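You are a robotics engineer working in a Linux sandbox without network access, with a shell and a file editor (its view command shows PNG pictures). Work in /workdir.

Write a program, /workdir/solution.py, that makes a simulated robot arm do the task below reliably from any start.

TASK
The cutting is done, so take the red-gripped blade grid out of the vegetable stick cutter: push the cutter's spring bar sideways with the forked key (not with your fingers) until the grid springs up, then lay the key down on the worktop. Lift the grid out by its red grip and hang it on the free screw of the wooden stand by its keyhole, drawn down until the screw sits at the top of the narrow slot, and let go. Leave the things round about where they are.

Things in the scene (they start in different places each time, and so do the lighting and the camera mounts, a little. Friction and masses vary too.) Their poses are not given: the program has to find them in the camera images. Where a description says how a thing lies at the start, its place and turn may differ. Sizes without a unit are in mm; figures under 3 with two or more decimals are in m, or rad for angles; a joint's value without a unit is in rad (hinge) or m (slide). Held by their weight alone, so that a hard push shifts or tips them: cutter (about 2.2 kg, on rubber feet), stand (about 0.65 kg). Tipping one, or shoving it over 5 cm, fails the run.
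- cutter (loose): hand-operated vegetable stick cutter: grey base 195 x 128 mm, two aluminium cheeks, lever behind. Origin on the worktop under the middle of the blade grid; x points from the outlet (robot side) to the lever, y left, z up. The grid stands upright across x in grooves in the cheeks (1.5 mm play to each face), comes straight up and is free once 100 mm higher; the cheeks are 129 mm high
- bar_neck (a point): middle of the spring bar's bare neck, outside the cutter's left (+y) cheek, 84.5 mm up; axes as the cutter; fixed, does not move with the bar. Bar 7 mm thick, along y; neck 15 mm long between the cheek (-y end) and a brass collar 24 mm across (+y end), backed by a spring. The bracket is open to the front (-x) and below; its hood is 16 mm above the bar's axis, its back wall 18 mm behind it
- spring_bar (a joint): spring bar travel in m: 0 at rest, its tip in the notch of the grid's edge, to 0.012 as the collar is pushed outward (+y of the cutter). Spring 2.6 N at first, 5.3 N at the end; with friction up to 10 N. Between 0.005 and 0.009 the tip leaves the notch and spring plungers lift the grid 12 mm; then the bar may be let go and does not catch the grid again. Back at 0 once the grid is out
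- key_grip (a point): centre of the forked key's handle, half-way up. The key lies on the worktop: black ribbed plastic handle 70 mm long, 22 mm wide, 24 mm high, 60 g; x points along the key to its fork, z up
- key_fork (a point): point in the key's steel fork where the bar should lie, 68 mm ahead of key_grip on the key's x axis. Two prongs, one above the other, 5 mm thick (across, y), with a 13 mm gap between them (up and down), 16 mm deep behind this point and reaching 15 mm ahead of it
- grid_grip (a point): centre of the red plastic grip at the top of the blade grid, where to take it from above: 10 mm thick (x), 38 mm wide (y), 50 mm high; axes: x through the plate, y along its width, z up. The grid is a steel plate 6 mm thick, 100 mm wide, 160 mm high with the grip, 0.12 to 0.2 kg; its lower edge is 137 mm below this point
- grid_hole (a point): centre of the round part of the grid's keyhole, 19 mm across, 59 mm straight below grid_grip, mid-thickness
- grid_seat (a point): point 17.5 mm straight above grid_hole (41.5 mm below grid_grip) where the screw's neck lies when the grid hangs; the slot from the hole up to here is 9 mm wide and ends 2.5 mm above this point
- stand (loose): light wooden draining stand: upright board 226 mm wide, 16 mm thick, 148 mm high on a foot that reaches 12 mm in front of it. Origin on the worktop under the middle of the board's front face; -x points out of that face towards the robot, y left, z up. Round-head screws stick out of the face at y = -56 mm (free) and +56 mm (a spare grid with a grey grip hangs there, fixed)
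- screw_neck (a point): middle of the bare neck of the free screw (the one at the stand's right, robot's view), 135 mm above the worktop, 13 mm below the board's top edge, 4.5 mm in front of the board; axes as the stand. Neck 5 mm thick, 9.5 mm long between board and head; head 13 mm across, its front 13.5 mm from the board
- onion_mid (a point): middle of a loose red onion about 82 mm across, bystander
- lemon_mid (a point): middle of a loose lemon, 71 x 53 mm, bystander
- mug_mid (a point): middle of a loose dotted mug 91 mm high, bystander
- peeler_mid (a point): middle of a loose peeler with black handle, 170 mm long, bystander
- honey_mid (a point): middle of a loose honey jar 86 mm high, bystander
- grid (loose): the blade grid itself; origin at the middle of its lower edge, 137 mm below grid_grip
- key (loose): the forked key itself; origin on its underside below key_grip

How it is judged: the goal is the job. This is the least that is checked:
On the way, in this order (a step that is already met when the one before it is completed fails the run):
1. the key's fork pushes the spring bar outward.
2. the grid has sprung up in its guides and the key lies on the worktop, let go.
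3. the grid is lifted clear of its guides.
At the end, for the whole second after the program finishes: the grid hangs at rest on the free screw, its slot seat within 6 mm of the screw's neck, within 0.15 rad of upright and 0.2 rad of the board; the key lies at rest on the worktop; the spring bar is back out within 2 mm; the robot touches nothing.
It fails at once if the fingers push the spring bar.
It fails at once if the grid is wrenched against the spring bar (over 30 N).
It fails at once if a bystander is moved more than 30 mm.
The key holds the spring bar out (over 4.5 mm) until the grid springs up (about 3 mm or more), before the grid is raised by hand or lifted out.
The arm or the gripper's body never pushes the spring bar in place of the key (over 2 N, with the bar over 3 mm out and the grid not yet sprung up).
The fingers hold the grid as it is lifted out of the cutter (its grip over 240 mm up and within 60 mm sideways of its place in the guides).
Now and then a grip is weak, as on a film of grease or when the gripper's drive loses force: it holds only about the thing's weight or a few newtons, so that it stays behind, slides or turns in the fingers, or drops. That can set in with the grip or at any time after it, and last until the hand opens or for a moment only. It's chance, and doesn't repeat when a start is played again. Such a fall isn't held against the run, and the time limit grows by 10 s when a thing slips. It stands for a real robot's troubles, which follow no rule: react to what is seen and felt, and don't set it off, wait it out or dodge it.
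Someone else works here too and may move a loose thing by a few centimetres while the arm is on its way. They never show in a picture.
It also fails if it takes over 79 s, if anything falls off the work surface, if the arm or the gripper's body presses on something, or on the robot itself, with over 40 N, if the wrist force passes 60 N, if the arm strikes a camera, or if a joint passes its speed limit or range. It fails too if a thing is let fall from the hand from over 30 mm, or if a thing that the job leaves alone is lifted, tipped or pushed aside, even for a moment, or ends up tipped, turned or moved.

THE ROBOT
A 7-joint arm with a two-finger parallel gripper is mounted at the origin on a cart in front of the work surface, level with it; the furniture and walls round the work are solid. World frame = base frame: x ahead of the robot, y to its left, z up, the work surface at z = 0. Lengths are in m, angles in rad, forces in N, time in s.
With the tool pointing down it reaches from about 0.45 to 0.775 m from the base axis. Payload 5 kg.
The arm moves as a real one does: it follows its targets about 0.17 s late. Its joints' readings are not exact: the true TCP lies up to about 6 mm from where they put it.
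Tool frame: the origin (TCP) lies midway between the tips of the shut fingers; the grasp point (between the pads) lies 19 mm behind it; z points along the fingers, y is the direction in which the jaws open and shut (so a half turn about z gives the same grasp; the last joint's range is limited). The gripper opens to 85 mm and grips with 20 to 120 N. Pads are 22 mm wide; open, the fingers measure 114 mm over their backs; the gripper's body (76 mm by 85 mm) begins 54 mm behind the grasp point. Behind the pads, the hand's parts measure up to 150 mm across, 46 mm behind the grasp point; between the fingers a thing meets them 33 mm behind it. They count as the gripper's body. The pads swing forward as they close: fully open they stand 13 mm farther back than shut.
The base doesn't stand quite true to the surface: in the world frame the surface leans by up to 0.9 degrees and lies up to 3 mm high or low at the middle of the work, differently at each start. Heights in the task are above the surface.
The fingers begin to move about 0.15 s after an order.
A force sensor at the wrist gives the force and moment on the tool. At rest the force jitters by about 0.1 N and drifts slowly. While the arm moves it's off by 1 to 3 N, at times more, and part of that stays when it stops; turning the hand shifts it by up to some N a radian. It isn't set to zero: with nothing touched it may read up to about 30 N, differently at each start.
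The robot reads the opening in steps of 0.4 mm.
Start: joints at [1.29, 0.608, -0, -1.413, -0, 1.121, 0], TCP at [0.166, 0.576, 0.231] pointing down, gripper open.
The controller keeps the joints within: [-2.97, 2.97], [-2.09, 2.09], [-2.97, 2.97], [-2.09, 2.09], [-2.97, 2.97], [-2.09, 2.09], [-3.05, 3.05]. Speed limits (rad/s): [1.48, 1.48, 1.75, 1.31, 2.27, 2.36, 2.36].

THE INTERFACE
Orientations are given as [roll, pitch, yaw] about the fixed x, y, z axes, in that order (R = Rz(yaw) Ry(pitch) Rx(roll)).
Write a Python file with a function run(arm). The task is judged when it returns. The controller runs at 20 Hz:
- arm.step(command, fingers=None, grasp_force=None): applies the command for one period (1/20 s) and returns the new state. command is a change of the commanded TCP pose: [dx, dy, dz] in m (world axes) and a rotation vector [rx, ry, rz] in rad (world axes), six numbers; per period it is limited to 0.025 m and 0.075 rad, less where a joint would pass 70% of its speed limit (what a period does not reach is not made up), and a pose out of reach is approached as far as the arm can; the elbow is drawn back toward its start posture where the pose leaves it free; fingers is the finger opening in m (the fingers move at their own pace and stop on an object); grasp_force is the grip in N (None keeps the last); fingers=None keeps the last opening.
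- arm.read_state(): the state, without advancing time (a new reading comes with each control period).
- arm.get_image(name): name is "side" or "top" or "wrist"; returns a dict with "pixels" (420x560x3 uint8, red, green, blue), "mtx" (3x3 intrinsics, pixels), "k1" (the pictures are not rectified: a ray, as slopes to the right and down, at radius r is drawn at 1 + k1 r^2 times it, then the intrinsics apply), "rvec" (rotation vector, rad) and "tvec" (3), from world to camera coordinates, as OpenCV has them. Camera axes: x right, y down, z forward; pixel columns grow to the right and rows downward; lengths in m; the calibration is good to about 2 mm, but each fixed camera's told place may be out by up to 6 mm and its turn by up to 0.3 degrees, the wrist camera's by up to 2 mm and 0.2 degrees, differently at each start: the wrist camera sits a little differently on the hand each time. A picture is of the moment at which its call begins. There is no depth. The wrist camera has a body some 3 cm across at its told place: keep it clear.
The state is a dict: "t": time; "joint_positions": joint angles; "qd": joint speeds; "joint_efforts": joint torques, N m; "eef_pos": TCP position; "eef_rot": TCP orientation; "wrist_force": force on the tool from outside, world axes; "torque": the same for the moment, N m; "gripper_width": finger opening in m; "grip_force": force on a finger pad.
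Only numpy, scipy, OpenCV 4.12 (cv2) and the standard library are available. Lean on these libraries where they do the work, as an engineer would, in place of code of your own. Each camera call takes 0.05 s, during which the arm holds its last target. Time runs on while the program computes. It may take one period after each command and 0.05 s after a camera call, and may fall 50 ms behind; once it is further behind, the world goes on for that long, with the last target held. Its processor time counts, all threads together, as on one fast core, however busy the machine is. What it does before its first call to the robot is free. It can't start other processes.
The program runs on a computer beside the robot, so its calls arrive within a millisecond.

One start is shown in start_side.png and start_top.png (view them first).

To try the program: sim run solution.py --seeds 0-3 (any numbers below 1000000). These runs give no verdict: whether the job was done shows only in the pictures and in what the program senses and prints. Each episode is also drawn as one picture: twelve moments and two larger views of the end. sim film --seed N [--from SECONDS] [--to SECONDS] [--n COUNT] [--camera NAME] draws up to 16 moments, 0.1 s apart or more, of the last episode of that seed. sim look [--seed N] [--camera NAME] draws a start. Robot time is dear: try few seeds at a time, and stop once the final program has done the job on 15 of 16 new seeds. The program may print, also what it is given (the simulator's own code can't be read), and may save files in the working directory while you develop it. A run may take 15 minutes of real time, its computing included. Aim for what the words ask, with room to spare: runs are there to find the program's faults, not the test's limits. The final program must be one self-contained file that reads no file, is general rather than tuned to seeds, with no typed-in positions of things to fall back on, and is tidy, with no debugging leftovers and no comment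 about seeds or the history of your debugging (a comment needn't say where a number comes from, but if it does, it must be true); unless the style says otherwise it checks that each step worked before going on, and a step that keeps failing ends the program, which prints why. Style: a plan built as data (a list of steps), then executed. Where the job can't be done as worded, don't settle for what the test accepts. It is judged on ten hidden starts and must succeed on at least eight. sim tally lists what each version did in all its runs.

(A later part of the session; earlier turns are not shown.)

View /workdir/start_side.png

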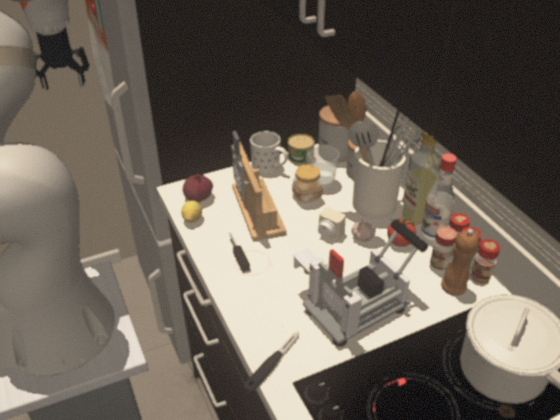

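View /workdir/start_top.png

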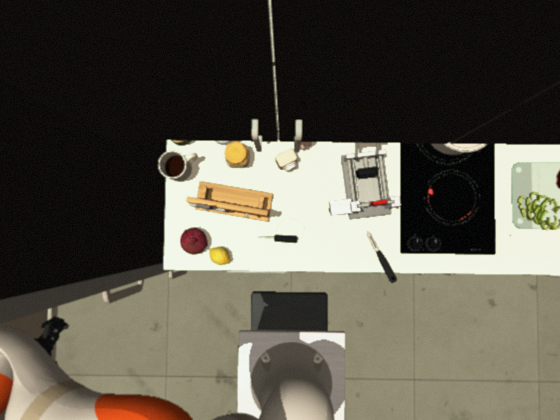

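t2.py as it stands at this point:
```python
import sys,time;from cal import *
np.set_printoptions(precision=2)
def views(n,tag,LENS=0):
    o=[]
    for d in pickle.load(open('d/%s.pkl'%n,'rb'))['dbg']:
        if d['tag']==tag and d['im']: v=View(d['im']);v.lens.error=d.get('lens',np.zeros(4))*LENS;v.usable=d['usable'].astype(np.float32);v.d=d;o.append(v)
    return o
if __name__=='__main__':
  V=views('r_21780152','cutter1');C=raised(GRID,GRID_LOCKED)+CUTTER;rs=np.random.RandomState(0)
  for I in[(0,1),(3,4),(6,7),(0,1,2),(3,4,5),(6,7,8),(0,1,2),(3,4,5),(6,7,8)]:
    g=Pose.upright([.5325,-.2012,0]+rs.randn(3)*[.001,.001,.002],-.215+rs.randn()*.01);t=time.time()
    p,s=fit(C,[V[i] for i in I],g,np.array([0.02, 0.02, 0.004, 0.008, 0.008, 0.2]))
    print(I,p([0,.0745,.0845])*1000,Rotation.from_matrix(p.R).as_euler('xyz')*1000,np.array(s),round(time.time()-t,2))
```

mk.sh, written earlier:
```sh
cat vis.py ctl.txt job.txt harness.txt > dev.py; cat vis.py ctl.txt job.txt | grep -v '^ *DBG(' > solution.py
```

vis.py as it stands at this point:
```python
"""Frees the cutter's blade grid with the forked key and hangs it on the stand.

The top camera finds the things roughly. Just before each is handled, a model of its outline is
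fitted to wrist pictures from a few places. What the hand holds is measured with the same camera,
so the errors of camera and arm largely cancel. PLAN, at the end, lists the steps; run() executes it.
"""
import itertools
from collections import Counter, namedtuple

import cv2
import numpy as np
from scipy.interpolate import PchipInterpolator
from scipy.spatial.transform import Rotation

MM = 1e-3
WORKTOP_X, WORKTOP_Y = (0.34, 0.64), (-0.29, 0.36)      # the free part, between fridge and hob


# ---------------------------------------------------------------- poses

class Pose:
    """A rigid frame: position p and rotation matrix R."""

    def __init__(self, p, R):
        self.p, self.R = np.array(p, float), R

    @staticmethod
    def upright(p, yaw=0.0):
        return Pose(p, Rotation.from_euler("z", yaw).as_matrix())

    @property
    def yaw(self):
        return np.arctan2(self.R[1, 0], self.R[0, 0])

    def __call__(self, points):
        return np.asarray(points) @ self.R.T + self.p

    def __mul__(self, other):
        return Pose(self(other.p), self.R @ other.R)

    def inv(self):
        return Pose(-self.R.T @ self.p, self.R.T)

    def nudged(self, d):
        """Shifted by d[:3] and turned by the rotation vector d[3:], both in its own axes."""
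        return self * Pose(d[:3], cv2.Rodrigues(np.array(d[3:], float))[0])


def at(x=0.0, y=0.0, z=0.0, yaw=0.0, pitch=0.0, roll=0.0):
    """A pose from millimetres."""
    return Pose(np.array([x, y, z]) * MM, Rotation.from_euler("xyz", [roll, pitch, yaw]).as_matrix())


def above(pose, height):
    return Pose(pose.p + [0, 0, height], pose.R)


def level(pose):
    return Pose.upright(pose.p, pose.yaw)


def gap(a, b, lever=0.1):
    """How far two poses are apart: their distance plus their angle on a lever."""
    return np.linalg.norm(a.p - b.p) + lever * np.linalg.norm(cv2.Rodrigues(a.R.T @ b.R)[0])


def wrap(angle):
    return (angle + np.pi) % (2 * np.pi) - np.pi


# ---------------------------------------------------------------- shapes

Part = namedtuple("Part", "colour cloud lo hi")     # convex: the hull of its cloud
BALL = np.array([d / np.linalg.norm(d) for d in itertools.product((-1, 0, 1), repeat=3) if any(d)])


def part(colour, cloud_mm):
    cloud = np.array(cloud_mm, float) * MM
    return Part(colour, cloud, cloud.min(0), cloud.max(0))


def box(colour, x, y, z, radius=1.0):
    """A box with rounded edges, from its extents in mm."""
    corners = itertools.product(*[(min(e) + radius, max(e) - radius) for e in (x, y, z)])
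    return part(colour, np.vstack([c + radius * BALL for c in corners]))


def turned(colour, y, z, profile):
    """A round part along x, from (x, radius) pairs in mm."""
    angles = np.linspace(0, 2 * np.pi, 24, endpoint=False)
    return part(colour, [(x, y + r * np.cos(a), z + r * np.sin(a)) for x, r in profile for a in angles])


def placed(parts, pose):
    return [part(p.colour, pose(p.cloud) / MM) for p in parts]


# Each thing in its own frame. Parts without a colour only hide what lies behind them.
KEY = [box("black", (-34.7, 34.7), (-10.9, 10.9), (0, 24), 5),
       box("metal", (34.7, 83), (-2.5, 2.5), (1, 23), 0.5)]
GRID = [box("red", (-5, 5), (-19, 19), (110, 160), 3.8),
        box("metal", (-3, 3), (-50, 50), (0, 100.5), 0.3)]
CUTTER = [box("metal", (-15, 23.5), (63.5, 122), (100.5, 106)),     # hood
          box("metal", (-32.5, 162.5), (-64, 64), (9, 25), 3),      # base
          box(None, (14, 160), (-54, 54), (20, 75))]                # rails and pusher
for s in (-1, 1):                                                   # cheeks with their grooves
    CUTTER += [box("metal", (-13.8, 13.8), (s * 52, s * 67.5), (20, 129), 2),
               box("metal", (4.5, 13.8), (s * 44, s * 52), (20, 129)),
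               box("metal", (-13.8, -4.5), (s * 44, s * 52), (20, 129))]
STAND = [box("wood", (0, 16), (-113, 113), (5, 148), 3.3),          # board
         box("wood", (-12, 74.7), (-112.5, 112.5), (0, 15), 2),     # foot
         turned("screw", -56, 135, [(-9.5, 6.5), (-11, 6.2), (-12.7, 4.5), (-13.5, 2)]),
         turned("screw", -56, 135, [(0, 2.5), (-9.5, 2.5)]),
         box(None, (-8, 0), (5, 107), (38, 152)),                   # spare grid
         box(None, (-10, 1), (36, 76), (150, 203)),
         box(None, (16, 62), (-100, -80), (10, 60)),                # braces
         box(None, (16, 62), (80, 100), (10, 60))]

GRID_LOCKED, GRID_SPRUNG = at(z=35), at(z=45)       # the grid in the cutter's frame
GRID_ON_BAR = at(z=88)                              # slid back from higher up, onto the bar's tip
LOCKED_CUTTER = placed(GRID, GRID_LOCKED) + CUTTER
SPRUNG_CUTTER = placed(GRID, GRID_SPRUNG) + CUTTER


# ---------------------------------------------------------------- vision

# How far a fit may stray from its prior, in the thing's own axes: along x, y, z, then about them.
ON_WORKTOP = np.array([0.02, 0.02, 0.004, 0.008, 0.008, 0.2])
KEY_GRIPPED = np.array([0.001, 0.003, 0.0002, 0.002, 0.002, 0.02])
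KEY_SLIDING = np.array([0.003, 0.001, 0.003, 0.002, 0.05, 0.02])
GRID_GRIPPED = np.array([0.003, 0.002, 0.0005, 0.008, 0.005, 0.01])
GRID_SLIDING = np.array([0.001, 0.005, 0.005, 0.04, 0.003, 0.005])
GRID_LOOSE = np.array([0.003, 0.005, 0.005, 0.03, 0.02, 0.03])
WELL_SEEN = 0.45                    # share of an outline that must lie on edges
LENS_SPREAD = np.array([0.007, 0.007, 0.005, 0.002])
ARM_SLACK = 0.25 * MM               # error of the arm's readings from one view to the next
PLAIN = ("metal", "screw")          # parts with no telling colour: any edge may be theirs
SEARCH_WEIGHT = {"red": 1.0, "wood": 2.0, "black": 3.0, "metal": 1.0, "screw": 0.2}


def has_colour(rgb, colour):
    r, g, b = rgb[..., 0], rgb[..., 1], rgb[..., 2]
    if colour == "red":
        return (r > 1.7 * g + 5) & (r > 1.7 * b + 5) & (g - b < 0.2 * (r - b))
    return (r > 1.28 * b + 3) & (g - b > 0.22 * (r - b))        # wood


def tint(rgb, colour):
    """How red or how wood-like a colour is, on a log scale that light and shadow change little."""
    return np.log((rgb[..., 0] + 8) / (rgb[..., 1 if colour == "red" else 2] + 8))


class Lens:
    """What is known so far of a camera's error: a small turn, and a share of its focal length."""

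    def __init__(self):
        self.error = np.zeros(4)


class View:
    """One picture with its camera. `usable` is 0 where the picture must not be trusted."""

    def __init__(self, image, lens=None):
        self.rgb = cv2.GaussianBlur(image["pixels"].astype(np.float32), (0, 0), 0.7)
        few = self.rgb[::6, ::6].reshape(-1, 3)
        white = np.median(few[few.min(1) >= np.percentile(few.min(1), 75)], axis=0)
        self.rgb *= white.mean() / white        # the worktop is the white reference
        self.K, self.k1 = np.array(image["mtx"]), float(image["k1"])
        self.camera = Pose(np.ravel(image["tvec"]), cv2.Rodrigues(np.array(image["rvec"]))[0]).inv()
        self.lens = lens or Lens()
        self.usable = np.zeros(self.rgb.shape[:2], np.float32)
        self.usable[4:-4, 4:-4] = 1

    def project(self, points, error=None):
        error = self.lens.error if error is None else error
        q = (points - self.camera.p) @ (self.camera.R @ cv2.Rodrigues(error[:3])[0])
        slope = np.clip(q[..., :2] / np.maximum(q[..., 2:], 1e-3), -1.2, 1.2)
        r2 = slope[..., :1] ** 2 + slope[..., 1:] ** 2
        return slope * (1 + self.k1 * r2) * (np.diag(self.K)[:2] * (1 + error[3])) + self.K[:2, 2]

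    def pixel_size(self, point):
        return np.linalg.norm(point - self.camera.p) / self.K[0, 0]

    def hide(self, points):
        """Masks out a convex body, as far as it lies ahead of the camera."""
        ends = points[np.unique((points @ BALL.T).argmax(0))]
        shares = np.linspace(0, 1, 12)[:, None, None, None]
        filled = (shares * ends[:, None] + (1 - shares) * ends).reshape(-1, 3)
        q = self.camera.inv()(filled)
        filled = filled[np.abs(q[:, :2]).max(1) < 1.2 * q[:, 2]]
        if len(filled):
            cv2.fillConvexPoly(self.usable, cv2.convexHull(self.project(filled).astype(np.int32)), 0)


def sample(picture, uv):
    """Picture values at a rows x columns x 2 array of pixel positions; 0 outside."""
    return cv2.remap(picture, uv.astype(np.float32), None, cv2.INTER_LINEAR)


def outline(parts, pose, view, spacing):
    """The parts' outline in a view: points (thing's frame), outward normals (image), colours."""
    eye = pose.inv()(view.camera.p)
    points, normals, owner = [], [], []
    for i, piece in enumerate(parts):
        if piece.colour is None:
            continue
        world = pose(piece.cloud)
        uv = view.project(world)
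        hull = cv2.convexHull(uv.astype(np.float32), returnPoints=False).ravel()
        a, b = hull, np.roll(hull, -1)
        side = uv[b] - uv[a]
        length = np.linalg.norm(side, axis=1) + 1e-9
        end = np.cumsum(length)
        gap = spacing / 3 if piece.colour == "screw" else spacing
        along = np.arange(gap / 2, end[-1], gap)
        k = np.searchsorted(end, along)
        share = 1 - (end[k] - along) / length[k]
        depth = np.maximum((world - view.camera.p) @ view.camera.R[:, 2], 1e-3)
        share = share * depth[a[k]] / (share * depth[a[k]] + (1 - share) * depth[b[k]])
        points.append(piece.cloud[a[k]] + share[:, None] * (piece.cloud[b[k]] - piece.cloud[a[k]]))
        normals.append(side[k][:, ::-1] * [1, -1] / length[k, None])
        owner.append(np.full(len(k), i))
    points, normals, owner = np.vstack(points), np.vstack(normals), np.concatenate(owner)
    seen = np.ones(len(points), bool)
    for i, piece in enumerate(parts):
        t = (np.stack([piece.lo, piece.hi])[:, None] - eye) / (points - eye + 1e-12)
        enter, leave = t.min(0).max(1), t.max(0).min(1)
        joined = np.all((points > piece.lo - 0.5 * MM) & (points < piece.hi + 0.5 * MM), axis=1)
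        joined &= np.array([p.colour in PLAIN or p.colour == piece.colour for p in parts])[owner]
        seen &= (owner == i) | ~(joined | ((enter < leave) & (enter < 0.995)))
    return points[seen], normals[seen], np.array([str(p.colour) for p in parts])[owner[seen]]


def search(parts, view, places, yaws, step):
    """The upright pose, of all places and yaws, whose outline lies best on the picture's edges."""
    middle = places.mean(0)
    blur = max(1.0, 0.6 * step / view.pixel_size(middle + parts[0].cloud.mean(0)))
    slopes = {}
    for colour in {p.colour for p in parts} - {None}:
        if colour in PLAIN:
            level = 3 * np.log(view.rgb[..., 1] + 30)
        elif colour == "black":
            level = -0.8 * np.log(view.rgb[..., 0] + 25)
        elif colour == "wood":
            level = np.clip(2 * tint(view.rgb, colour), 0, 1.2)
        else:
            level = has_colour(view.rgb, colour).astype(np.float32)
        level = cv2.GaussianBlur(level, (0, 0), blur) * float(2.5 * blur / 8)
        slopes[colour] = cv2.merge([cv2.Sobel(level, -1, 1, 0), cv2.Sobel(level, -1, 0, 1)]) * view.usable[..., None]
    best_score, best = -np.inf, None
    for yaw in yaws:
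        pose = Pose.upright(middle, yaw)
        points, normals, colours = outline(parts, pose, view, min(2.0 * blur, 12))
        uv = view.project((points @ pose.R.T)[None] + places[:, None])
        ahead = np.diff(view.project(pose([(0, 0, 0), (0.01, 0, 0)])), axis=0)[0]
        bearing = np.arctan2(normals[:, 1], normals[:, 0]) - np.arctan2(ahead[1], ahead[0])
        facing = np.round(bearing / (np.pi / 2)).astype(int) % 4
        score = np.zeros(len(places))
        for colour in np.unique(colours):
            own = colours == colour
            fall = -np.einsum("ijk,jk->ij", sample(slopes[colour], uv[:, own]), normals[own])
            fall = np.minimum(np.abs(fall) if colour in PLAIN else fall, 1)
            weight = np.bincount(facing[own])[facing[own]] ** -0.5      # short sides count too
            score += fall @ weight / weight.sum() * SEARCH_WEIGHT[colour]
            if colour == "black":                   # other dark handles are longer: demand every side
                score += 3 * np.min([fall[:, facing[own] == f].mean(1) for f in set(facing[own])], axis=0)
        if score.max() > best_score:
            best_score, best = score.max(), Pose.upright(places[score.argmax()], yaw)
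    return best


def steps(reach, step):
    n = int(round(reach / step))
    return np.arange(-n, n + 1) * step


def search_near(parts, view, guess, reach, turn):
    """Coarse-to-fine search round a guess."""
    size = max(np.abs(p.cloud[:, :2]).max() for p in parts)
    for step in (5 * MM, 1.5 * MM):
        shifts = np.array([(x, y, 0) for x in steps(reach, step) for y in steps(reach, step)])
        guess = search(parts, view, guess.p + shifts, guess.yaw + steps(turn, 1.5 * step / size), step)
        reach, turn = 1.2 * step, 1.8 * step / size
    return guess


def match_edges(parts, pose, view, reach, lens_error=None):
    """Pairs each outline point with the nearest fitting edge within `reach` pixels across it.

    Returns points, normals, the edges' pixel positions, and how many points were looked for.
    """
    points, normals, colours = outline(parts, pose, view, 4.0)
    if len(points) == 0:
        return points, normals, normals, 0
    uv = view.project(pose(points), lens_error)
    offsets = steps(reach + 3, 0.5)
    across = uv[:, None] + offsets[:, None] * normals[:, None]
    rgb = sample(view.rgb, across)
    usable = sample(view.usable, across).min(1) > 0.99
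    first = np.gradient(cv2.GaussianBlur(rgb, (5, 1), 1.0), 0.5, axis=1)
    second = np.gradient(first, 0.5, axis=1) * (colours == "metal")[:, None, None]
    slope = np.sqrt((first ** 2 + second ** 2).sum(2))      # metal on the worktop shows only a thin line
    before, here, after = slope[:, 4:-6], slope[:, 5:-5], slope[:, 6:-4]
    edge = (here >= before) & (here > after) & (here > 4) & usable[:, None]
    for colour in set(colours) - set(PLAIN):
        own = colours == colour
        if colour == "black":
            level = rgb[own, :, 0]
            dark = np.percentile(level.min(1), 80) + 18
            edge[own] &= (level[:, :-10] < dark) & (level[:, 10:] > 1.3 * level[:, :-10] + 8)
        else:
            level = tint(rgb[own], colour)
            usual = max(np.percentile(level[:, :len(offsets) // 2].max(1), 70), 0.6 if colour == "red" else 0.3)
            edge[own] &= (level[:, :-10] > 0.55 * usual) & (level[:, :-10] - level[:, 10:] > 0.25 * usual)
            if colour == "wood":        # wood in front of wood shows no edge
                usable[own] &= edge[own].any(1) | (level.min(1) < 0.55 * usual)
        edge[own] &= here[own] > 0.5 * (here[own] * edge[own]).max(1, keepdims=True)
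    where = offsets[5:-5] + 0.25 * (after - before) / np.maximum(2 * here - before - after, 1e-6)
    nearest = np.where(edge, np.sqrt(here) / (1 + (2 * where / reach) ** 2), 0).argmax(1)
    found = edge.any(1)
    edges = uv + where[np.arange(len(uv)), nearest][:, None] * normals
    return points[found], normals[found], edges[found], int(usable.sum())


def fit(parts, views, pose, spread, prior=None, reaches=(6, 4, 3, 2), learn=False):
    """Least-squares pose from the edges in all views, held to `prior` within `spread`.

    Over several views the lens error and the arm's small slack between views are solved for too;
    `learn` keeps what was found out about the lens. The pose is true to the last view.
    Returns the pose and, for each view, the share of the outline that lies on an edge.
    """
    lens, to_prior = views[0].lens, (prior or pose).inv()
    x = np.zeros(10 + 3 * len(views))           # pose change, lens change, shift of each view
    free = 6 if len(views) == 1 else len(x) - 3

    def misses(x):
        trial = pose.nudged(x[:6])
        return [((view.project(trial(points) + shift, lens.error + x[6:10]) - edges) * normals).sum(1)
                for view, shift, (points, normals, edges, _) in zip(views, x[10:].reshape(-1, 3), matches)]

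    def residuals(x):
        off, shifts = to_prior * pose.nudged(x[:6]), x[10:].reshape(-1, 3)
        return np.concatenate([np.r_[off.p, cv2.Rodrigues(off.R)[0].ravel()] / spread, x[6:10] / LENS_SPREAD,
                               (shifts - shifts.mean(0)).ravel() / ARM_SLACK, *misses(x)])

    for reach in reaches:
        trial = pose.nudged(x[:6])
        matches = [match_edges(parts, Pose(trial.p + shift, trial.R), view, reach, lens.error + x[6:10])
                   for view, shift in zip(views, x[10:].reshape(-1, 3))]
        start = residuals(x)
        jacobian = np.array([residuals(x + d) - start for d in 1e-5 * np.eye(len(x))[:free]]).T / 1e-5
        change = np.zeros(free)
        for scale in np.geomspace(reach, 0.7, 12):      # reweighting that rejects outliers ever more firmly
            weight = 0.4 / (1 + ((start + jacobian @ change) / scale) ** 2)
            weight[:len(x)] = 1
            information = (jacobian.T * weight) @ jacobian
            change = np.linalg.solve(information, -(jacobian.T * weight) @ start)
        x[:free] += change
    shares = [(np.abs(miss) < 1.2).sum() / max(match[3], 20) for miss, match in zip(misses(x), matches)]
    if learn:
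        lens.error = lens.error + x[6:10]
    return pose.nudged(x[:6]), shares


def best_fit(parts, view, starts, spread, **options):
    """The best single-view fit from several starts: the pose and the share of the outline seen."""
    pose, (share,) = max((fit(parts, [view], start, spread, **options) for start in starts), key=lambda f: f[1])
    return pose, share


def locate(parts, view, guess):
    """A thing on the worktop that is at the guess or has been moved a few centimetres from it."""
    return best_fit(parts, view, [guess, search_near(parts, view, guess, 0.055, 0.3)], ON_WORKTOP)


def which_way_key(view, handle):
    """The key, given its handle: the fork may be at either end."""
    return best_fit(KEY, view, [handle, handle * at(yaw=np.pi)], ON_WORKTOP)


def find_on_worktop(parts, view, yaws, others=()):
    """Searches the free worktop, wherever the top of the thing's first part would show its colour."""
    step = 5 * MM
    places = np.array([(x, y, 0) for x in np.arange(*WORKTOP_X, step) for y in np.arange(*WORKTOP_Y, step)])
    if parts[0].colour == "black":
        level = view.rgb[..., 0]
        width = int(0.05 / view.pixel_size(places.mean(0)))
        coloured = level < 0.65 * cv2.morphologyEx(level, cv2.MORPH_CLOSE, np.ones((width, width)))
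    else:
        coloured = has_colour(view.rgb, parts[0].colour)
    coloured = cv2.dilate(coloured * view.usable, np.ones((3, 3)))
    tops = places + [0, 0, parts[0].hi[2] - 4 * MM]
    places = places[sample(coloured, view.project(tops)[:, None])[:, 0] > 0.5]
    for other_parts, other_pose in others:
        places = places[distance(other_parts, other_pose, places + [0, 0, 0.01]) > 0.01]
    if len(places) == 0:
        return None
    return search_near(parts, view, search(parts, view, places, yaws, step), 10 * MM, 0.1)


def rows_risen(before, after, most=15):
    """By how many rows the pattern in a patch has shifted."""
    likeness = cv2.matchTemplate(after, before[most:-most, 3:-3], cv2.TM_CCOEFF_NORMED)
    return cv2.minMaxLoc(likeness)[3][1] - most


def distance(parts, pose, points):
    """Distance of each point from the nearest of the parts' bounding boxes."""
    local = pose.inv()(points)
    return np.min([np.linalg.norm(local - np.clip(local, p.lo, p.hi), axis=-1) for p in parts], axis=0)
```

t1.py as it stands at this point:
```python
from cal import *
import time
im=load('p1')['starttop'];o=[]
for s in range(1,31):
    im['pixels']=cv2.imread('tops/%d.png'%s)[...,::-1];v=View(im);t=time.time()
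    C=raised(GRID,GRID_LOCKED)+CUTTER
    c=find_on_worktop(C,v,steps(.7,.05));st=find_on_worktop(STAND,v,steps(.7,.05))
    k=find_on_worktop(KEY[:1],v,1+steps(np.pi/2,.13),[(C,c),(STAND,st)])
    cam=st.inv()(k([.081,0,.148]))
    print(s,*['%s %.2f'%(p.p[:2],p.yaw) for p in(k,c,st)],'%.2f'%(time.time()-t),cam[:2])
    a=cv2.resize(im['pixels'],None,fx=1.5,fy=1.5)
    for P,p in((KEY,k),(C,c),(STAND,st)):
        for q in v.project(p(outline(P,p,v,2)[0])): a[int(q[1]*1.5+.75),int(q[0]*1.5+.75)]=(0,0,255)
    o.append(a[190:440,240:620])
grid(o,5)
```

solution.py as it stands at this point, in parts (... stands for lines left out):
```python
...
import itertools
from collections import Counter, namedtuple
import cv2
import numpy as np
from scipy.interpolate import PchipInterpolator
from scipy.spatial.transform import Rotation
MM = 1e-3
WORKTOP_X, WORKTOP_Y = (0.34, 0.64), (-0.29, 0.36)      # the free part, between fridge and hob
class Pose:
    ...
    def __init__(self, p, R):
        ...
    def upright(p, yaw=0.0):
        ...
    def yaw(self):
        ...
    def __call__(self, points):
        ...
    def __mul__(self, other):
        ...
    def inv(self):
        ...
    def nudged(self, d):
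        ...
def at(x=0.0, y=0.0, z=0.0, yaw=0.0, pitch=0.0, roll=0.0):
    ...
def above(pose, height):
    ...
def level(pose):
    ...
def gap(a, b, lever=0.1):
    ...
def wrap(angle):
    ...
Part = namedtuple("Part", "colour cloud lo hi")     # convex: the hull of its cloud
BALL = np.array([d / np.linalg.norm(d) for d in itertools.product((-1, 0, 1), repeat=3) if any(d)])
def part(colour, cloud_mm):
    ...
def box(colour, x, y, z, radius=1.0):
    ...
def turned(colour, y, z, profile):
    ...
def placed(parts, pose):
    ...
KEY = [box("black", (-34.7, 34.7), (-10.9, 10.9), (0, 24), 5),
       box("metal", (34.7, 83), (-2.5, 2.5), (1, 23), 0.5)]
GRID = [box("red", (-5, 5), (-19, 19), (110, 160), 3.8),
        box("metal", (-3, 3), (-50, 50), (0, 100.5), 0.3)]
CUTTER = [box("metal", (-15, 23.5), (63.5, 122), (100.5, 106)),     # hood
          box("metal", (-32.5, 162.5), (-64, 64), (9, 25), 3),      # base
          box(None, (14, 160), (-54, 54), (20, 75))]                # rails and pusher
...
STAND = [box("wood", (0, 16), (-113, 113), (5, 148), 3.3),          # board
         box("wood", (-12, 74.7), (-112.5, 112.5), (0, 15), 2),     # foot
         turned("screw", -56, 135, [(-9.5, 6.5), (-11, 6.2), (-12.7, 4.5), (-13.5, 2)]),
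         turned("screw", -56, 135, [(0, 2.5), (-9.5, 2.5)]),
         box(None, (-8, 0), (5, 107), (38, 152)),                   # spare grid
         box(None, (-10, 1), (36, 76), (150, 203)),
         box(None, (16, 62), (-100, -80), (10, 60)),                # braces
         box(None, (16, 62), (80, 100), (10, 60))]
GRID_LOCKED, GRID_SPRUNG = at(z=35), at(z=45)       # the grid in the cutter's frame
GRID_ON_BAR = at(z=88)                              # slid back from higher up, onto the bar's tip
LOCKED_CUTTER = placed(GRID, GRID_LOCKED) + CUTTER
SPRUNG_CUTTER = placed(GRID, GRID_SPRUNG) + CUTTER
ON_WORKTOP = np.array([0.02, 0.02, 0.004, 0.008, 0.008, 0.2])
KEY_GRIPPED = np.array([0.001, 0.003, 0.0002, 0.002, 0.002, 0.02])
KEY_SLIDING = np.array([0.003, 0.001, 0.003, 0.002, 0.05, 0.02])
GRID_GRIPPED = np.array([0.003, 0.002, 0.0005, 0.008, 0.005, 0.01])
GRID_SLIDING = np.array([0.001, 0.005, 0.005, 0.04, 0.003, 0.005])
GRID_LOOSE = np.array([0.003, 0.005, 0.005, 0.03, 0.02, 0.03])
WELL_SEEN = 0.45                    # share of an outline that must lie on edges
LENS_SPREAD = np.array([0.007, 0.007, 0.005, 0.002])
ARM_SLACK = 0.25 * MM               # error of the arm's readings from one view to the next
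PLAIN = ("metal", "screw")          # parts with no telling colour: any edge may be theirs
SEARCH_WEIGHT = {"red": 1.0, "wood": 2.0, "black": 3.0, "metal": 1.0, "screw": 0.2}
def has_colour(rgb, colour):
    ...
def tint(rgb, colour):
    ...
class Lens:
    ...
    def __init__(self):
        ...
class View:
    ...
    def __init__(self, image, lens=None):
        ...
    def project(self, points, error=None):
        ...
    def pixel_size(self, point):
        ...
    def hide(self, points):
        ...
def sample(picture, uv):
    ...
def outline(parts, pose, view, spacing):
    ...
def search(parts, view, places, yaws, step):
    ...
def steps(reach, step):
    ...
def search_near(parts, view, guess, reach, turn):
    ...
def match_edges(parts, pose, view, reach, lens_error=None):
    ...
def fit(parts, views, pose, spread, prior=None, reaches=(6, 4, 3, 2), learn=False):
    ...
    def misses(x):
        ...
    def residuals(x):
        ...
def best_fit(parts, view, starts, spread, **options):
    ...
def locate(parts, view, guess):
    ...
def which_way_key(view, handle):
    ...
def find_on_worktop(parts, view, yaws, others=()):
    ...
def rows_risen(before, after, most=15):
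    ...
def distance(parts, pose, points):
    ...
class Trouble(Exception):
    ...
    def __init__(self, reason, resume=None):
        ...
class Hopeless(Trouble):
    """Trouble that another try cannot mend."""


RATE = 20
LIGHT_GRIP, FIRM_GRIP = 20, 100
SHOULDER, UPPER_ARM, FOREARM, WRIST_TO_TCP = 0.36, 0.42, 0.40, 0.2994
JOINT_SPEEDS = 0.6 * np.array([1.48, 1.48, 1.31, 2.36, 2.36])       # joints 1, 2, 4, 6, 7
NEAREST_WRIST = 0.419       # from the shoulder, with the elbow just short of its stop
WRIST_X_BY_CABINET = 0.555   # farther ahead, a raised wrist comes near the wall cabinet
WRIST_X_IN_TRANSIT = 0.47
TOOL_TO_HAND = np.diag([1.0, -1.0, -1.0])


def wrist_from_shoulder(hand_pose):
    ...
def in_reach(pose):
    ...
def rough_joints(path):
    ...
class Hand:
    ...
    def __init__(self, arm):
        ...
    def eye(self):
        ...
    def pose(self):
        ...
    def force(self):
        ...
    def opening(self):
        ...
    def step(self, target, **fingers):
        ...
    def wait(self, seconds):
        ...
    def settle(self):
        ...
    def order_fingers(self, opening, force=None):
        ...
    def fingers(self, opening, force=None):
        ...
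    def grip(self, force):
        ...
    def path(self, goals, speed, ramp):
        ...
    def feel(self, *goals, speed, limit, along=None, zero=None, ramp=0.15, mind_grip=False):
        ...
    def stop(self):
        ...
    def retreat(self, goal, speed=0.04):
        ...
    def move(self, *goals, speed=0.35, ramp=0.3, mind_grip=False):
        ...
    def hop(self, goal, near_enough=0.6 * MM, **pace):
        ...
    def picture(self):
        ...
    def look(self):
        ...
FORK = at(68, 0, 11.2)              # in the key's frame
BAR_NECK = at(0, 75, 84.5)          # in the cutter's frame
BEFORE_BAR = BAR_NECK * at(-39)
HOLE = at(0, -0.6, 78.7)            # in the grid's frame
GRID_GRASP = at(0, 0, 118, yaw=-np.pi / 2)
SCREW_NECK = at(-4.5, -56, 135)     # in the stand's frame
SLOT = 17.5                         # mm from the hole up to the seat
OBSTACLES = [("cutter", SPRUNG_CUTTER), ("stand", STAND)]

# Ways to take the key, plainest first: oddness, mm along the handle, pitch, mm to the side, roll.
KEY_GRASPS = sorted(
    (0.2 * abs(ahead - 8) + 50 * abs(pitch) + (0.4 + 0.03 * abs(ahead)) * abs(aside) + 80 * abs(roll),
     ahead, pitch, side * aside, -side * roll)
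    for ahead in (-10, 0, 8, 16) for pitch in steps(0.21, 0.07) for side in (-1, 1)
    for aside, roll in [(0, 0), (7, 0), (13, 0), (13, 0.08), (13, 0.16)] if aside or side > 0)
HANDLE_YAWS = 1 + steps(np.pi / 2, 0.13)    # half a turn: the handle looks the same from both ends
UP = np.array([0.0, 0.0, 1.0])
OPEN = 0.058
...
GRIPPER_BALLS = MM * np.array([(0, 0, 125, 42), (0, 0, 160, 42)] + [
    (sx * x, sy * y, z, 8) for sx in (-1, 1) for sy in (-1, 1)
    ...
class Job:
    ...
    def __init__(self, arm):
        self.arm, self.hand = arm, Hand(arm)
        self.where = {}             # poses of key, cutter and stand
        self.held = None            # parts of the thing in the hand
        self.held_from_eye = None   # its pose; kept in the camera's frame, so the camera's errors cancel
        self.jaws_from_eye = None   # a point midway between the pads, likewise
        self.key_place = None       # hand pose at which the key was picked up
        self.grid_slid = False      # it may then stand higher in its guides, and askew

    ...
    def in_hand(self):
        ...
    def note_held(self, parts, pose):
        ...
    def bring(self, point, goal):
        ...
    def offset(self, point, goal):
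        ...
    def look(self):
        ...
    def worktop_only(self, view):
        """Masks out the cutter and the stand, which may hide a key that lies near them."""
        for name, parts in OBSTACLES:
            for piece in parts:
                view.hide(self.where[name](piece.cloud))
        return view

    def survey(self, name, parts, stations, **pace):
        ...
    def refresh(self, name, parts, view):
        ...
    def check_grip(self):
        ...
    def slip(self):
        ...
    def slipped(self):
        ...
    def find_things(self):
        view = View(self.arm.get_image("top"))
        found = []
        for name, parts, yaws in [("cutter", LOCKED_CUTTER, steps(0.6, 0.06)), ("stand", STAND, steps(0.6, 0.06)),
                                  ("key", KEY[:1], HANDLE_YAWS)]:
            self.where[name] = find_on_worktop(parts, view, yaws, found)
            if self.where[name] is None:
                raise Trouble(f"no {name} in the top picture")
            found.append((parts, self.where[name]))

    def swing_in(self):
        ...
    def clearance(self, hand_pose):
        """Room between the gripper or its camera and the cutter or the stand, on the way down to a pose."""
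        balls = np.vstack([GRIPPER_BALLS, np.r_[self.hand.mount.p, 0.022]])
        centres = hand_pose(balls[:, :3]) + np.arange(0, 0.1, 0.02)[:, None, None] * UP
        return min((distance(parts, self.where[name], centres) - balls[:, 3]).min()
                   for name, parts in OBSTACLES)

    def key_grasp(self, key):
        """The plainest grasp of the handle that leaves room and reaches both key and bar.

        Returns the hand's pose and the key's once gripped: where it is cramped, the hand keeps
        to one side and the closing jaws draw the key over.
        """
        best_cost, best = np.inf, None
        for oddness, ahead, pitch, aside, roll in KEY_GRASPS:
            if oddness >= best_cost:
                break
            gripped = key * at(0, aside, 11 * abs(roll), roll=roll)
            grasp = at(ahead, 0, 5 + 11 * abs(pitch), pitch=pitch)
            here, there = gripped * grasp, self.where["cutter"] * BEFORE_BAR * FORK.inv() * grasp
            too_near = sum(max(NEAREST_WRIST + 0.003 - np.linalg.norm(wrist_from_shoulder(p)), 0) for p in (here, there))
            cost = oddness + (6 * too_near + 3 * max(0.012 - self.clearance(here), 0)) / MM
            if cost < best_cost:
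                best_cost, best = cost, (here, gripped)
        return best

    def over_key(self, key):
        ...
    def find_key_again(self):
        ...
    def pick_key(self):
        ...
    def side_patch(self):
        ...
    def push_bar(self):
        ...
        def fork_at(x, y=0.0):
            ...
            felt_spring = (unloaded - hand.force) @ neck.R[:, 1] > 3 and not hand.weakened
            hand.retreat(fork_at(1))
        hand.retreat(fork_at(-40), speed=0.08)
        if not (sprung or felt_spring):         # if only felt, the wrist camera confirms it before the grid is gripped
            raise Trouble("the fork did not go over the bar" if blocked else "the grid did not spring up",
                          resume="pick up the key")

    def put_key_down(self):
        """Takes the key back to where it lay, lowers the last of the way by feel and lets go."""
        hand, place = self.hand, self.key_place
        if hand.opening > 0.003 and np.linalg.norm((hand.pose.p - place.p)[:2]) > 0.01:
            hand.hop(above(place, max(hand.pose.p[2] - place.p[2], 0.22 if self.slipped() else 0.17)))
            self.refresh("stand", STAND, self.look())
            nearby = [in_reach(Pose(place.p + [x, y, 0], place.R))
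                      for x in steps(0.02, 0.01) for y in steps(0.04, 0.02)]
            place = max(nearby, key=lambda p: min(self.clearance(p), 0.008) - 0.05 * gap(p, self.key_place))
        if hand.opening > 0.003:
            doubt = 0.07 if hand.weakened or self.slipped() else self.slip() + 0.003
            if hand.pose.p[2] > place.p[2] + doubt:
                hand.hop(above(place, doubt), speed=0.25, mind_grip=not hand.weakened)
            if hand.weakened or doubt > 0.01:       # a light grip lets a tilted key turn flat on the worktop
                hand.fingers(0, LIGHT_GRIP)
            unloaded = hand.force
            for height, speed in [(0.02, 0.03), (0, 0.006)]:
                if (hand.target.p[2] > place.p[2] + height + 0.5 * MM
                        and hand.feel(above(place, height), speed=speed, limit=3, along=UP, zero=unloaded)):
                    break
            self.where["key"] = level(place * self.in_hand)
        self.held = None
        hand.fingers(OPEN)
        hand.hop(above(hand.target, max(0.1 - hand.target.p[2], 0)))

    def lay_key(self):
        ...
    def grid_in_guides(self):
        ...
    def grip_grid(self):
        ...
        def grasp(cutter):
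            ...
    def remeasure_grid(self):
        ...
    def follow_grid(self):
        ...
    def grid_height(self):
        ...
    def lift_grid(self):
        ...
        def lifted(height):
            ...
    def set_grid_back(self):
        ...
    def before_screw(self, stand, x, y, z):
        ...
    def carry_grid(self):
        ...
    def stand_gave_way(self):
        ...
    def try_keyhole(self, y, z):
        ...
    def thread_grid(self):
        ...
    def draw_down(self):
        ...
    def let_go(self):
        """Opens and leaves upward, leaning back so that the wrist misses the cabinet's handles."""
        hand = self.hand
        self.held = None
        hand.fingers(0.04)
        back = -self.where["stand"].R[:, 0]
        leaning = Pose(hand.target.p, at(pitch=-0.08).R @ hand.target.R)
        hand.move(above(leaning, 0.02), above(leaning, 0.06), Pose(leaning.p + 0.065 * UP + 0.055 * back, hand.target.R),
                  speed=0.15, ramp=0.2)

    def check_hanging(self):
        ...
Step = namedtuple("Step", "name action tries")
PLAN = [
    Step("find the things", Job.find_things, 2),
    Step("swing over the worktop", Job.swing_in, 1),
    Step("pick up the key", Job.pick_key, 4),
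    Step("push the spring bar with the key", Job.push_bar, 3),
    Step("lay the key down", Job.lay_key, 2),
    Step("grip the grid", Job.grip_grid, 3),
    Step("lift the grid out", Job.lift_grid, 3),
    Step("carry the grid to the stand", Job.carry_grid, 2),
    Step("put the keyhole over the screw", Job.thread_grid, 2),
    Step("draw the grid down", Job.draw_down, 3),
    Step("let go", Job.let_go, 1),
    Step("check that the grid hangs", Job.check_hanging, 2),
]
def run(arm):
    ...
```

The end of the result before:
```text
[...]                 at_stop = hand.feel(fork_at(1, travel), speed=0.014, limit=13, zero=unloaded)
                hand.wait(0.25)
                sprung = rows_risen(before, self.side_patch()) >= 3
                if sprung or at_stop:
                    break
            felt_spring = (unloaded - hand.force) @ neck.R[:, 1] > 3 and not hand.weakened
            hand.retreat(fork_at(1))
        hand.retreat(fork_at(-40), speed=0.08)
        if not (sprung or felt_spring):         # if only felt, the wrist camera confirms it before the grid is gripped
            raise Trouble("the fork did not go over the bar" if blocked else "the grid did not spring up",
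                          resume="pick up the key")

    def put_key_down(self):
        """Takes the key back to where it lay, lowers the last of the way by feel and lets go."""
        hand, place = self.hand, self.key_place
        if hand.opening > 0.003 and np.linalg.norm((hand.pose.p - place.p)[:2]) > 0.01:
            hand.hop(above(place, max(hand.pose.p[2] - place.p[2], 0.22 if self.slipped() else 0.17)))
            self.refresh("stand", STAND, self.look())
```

```bash
cd /workdir; python3 - <<'E'
import re
def rep(s,a,b):
    assert a in s,a
    return s.replace(a,b)
s=open('vis.py').read()
a=s.index("def outline");s=s[:a]+re.sub(r'\bgap\b','stride',re.sub(r'\blevel\b','shade',s[a:]))
s=rep(s,"    def project(self, points, error=None):\n",'    def project(self, points, error=None):\n        """Pixel positions of world points; written out, since the searches project whole grids of poses."""\n')
s=rep(s,"\nGRID_LOCKED, GRID_SPRUNG",'''LEMON = [turned("wood", 0, 26.5, [(35.5 * np.cos(a), 26.5 * np.sin(a))      # yellow passes the test for wood
                                  for a in np.linspace(0, np.pi, 11)])]
LEMON_BULK = [box(None, (-34, 34), (-15, 15), (0, 42)), box(None, (-22, 22), (-25, 25), (0, 50))]

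GRID_LOCKED, GRID_SPRUNG''')
s=rep(s,"with the nearest fitting edge within","with a near, strong edge of its colour within")
open('vis.py','w').write(s)
s=open('ctl.txt').read()
s=rep(s,"NEAREST_WRIST = 0.419       #","NEAREST_WRIST = 0.419           #");s=rep(s,"0.555   #","0.555      #")
open('ctl.txt','w').write(s)
s=open('job.txt').read()
s=rep(s,'("stand", STAND)]\n','("stand", STAND), ("lemon", LEMON_BULK)]      # what may be near the key\n')
s=rep(s,'''                                  ("key", KEY[:1], HANDLE_YAWS)]''','''                                  ("lemon", LEMON, steps(np.pi / 2, 0.3)), ("key", KEY[:1], HANDLE_YAWS)]''')
s=rep(s,"poses of key, cutter and stand","poses of the things on the worktop, by name")
s=rep(s,"Masks out the cutter and the stand, which","Masks out the obstacles, which");s=rep(s,"its camera and the cutter or the stand,","its camera and the obstacles,")
s=rep(s,"""            too_near = sum(max(NEAREST_WRIST + 0.003 - np.linalg.norm(wrist_from_shoulder(p)), 0) for p in (here, there))
""","""            too_near = sum(max(NEAREST_WRIST + 0.003 - np.linalg.norm(wrist_from_shoulder(p)), 0)
                           for p in (here, there))
""")
s=rep(s,'''        hand.move(above(leaning, 0.02), above(leaning, 0.06), Pose(leaning.p + 0.065 * UP + 0.055 * back, hand.target.R),
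                  speed=0.15, ramp=0.2)''','''        away = Pose(hand.target.p + 0.065 * UP + 0.055 * back, hand.target.R)
        hand.move(above(leaning, 0.02), above(leaning, 0.06), away, speed=0.15, ramp=0.2)''')
a=s.index("    def put_key_down");b=s.index("            if hand.weakened or doubt")
s=s[:a]+'''    def room_for_key(self, hand_pose):
        key = (hand_pose * self.in_hand)([(x * MM, 0, 0.012) for x in (-35, 0, 35, 60, 83)])
        return min(self.clearance(hand_pose),
                   *(distance(parts, self.where[name], key).min() for name, parts in OBSTACLES))

    def go_over_free_place(self):
        """Carries the key over where it lay, or, in a weak grip, stays if there is room below."""
        hand, place = self.hand, self.key_place
        height = hand.pose.p[2] - place.p[2]
        if np.linalg.norm((hand.pose.p - place.p)[:2]) < 0.01:
            return place
        below = in_reach(Pose(hand.pose.p - [0.015, 0, height], hand.pose.R))
        if hand.weakened and self.room_for_key(below) > 0.003:
            hand.hop(above(below, height))
            return below
        hand.hop(above(place, max(height, 0.22 if self.slipped() else 0.17)))
        self.refresh("stand", STAND, self.look())
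        nearby = [in_reach(Pose(place.p + [x, y, 0], place.R)) for x in steps(0.02, 0.01) for y in steps(0.04, 0.02)]
        return max(nearby, key=lambda p: min(self.room_for_key(p), 0.008) - 0.05 * gap(p, place))

    def put_key_down(self):
        """Lowers the key onto the worktop, the last of the way by feel, and lets go."""
        hand = self.hand
        if hand.opening > 0.003:
            place = self.go_over_free_place()
            doubt = 0.06 if hand.weakened or self.slipped() else self.slip() + 0.003
            if hand.pose.p[2] > place.p[2] + doubt:
                hand.hop(above(place, doubt), speed=0.25, mind_grip=not hand.weakened)
'''+s[b:]
s=rep(s,"[(0.02, 0.03), (0, 0.006)]","[(0.06, 0.15), (0.02, 0.03), (0, 0.006)]")
s=rep(s,"doubt = 0.06 if hand.weakened or self.slipped() else self.slip() + 0.003","doubt = 0.06 if hand.weakened or self.slipped() else min(self.slip() + 0.003, 0.06)")
open('job.txt','w').write(s)
E
sh mk.sh; cat > t6.py <<'E'
from t2 import *
im=load('p1')['starttop'];o=[]
for s in range(1,31):
    im['pixels']=cv2.imread('tops/%d.png'%s)[...,::-1];v=View(im);F=[]
    for P,y in((LOCKED_CUTTER,steps(.6,.06)),(STAND,steps(.6,.06)),(LEMON,steps(np.pi/2,.3)),(KEY[:1],1+steps(np.pi/2,.13))):F.append((P,find_on_worktop(P,v,y,F)))
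    a=cv2.resize(im['pixels'],None,fx=1.5,fy=1.5)
    for P,p in F:
        for q in v.project(p(outline(P,p,v,1)[0])): a[int(q[1]*1.5+.75),int(q[0]*1.5+.75)]=(0,0,255)
    o.append(a[190:440,240:620])
grid(o,5)
E
python3 t6.py
```

View /workdir/pics/a.png

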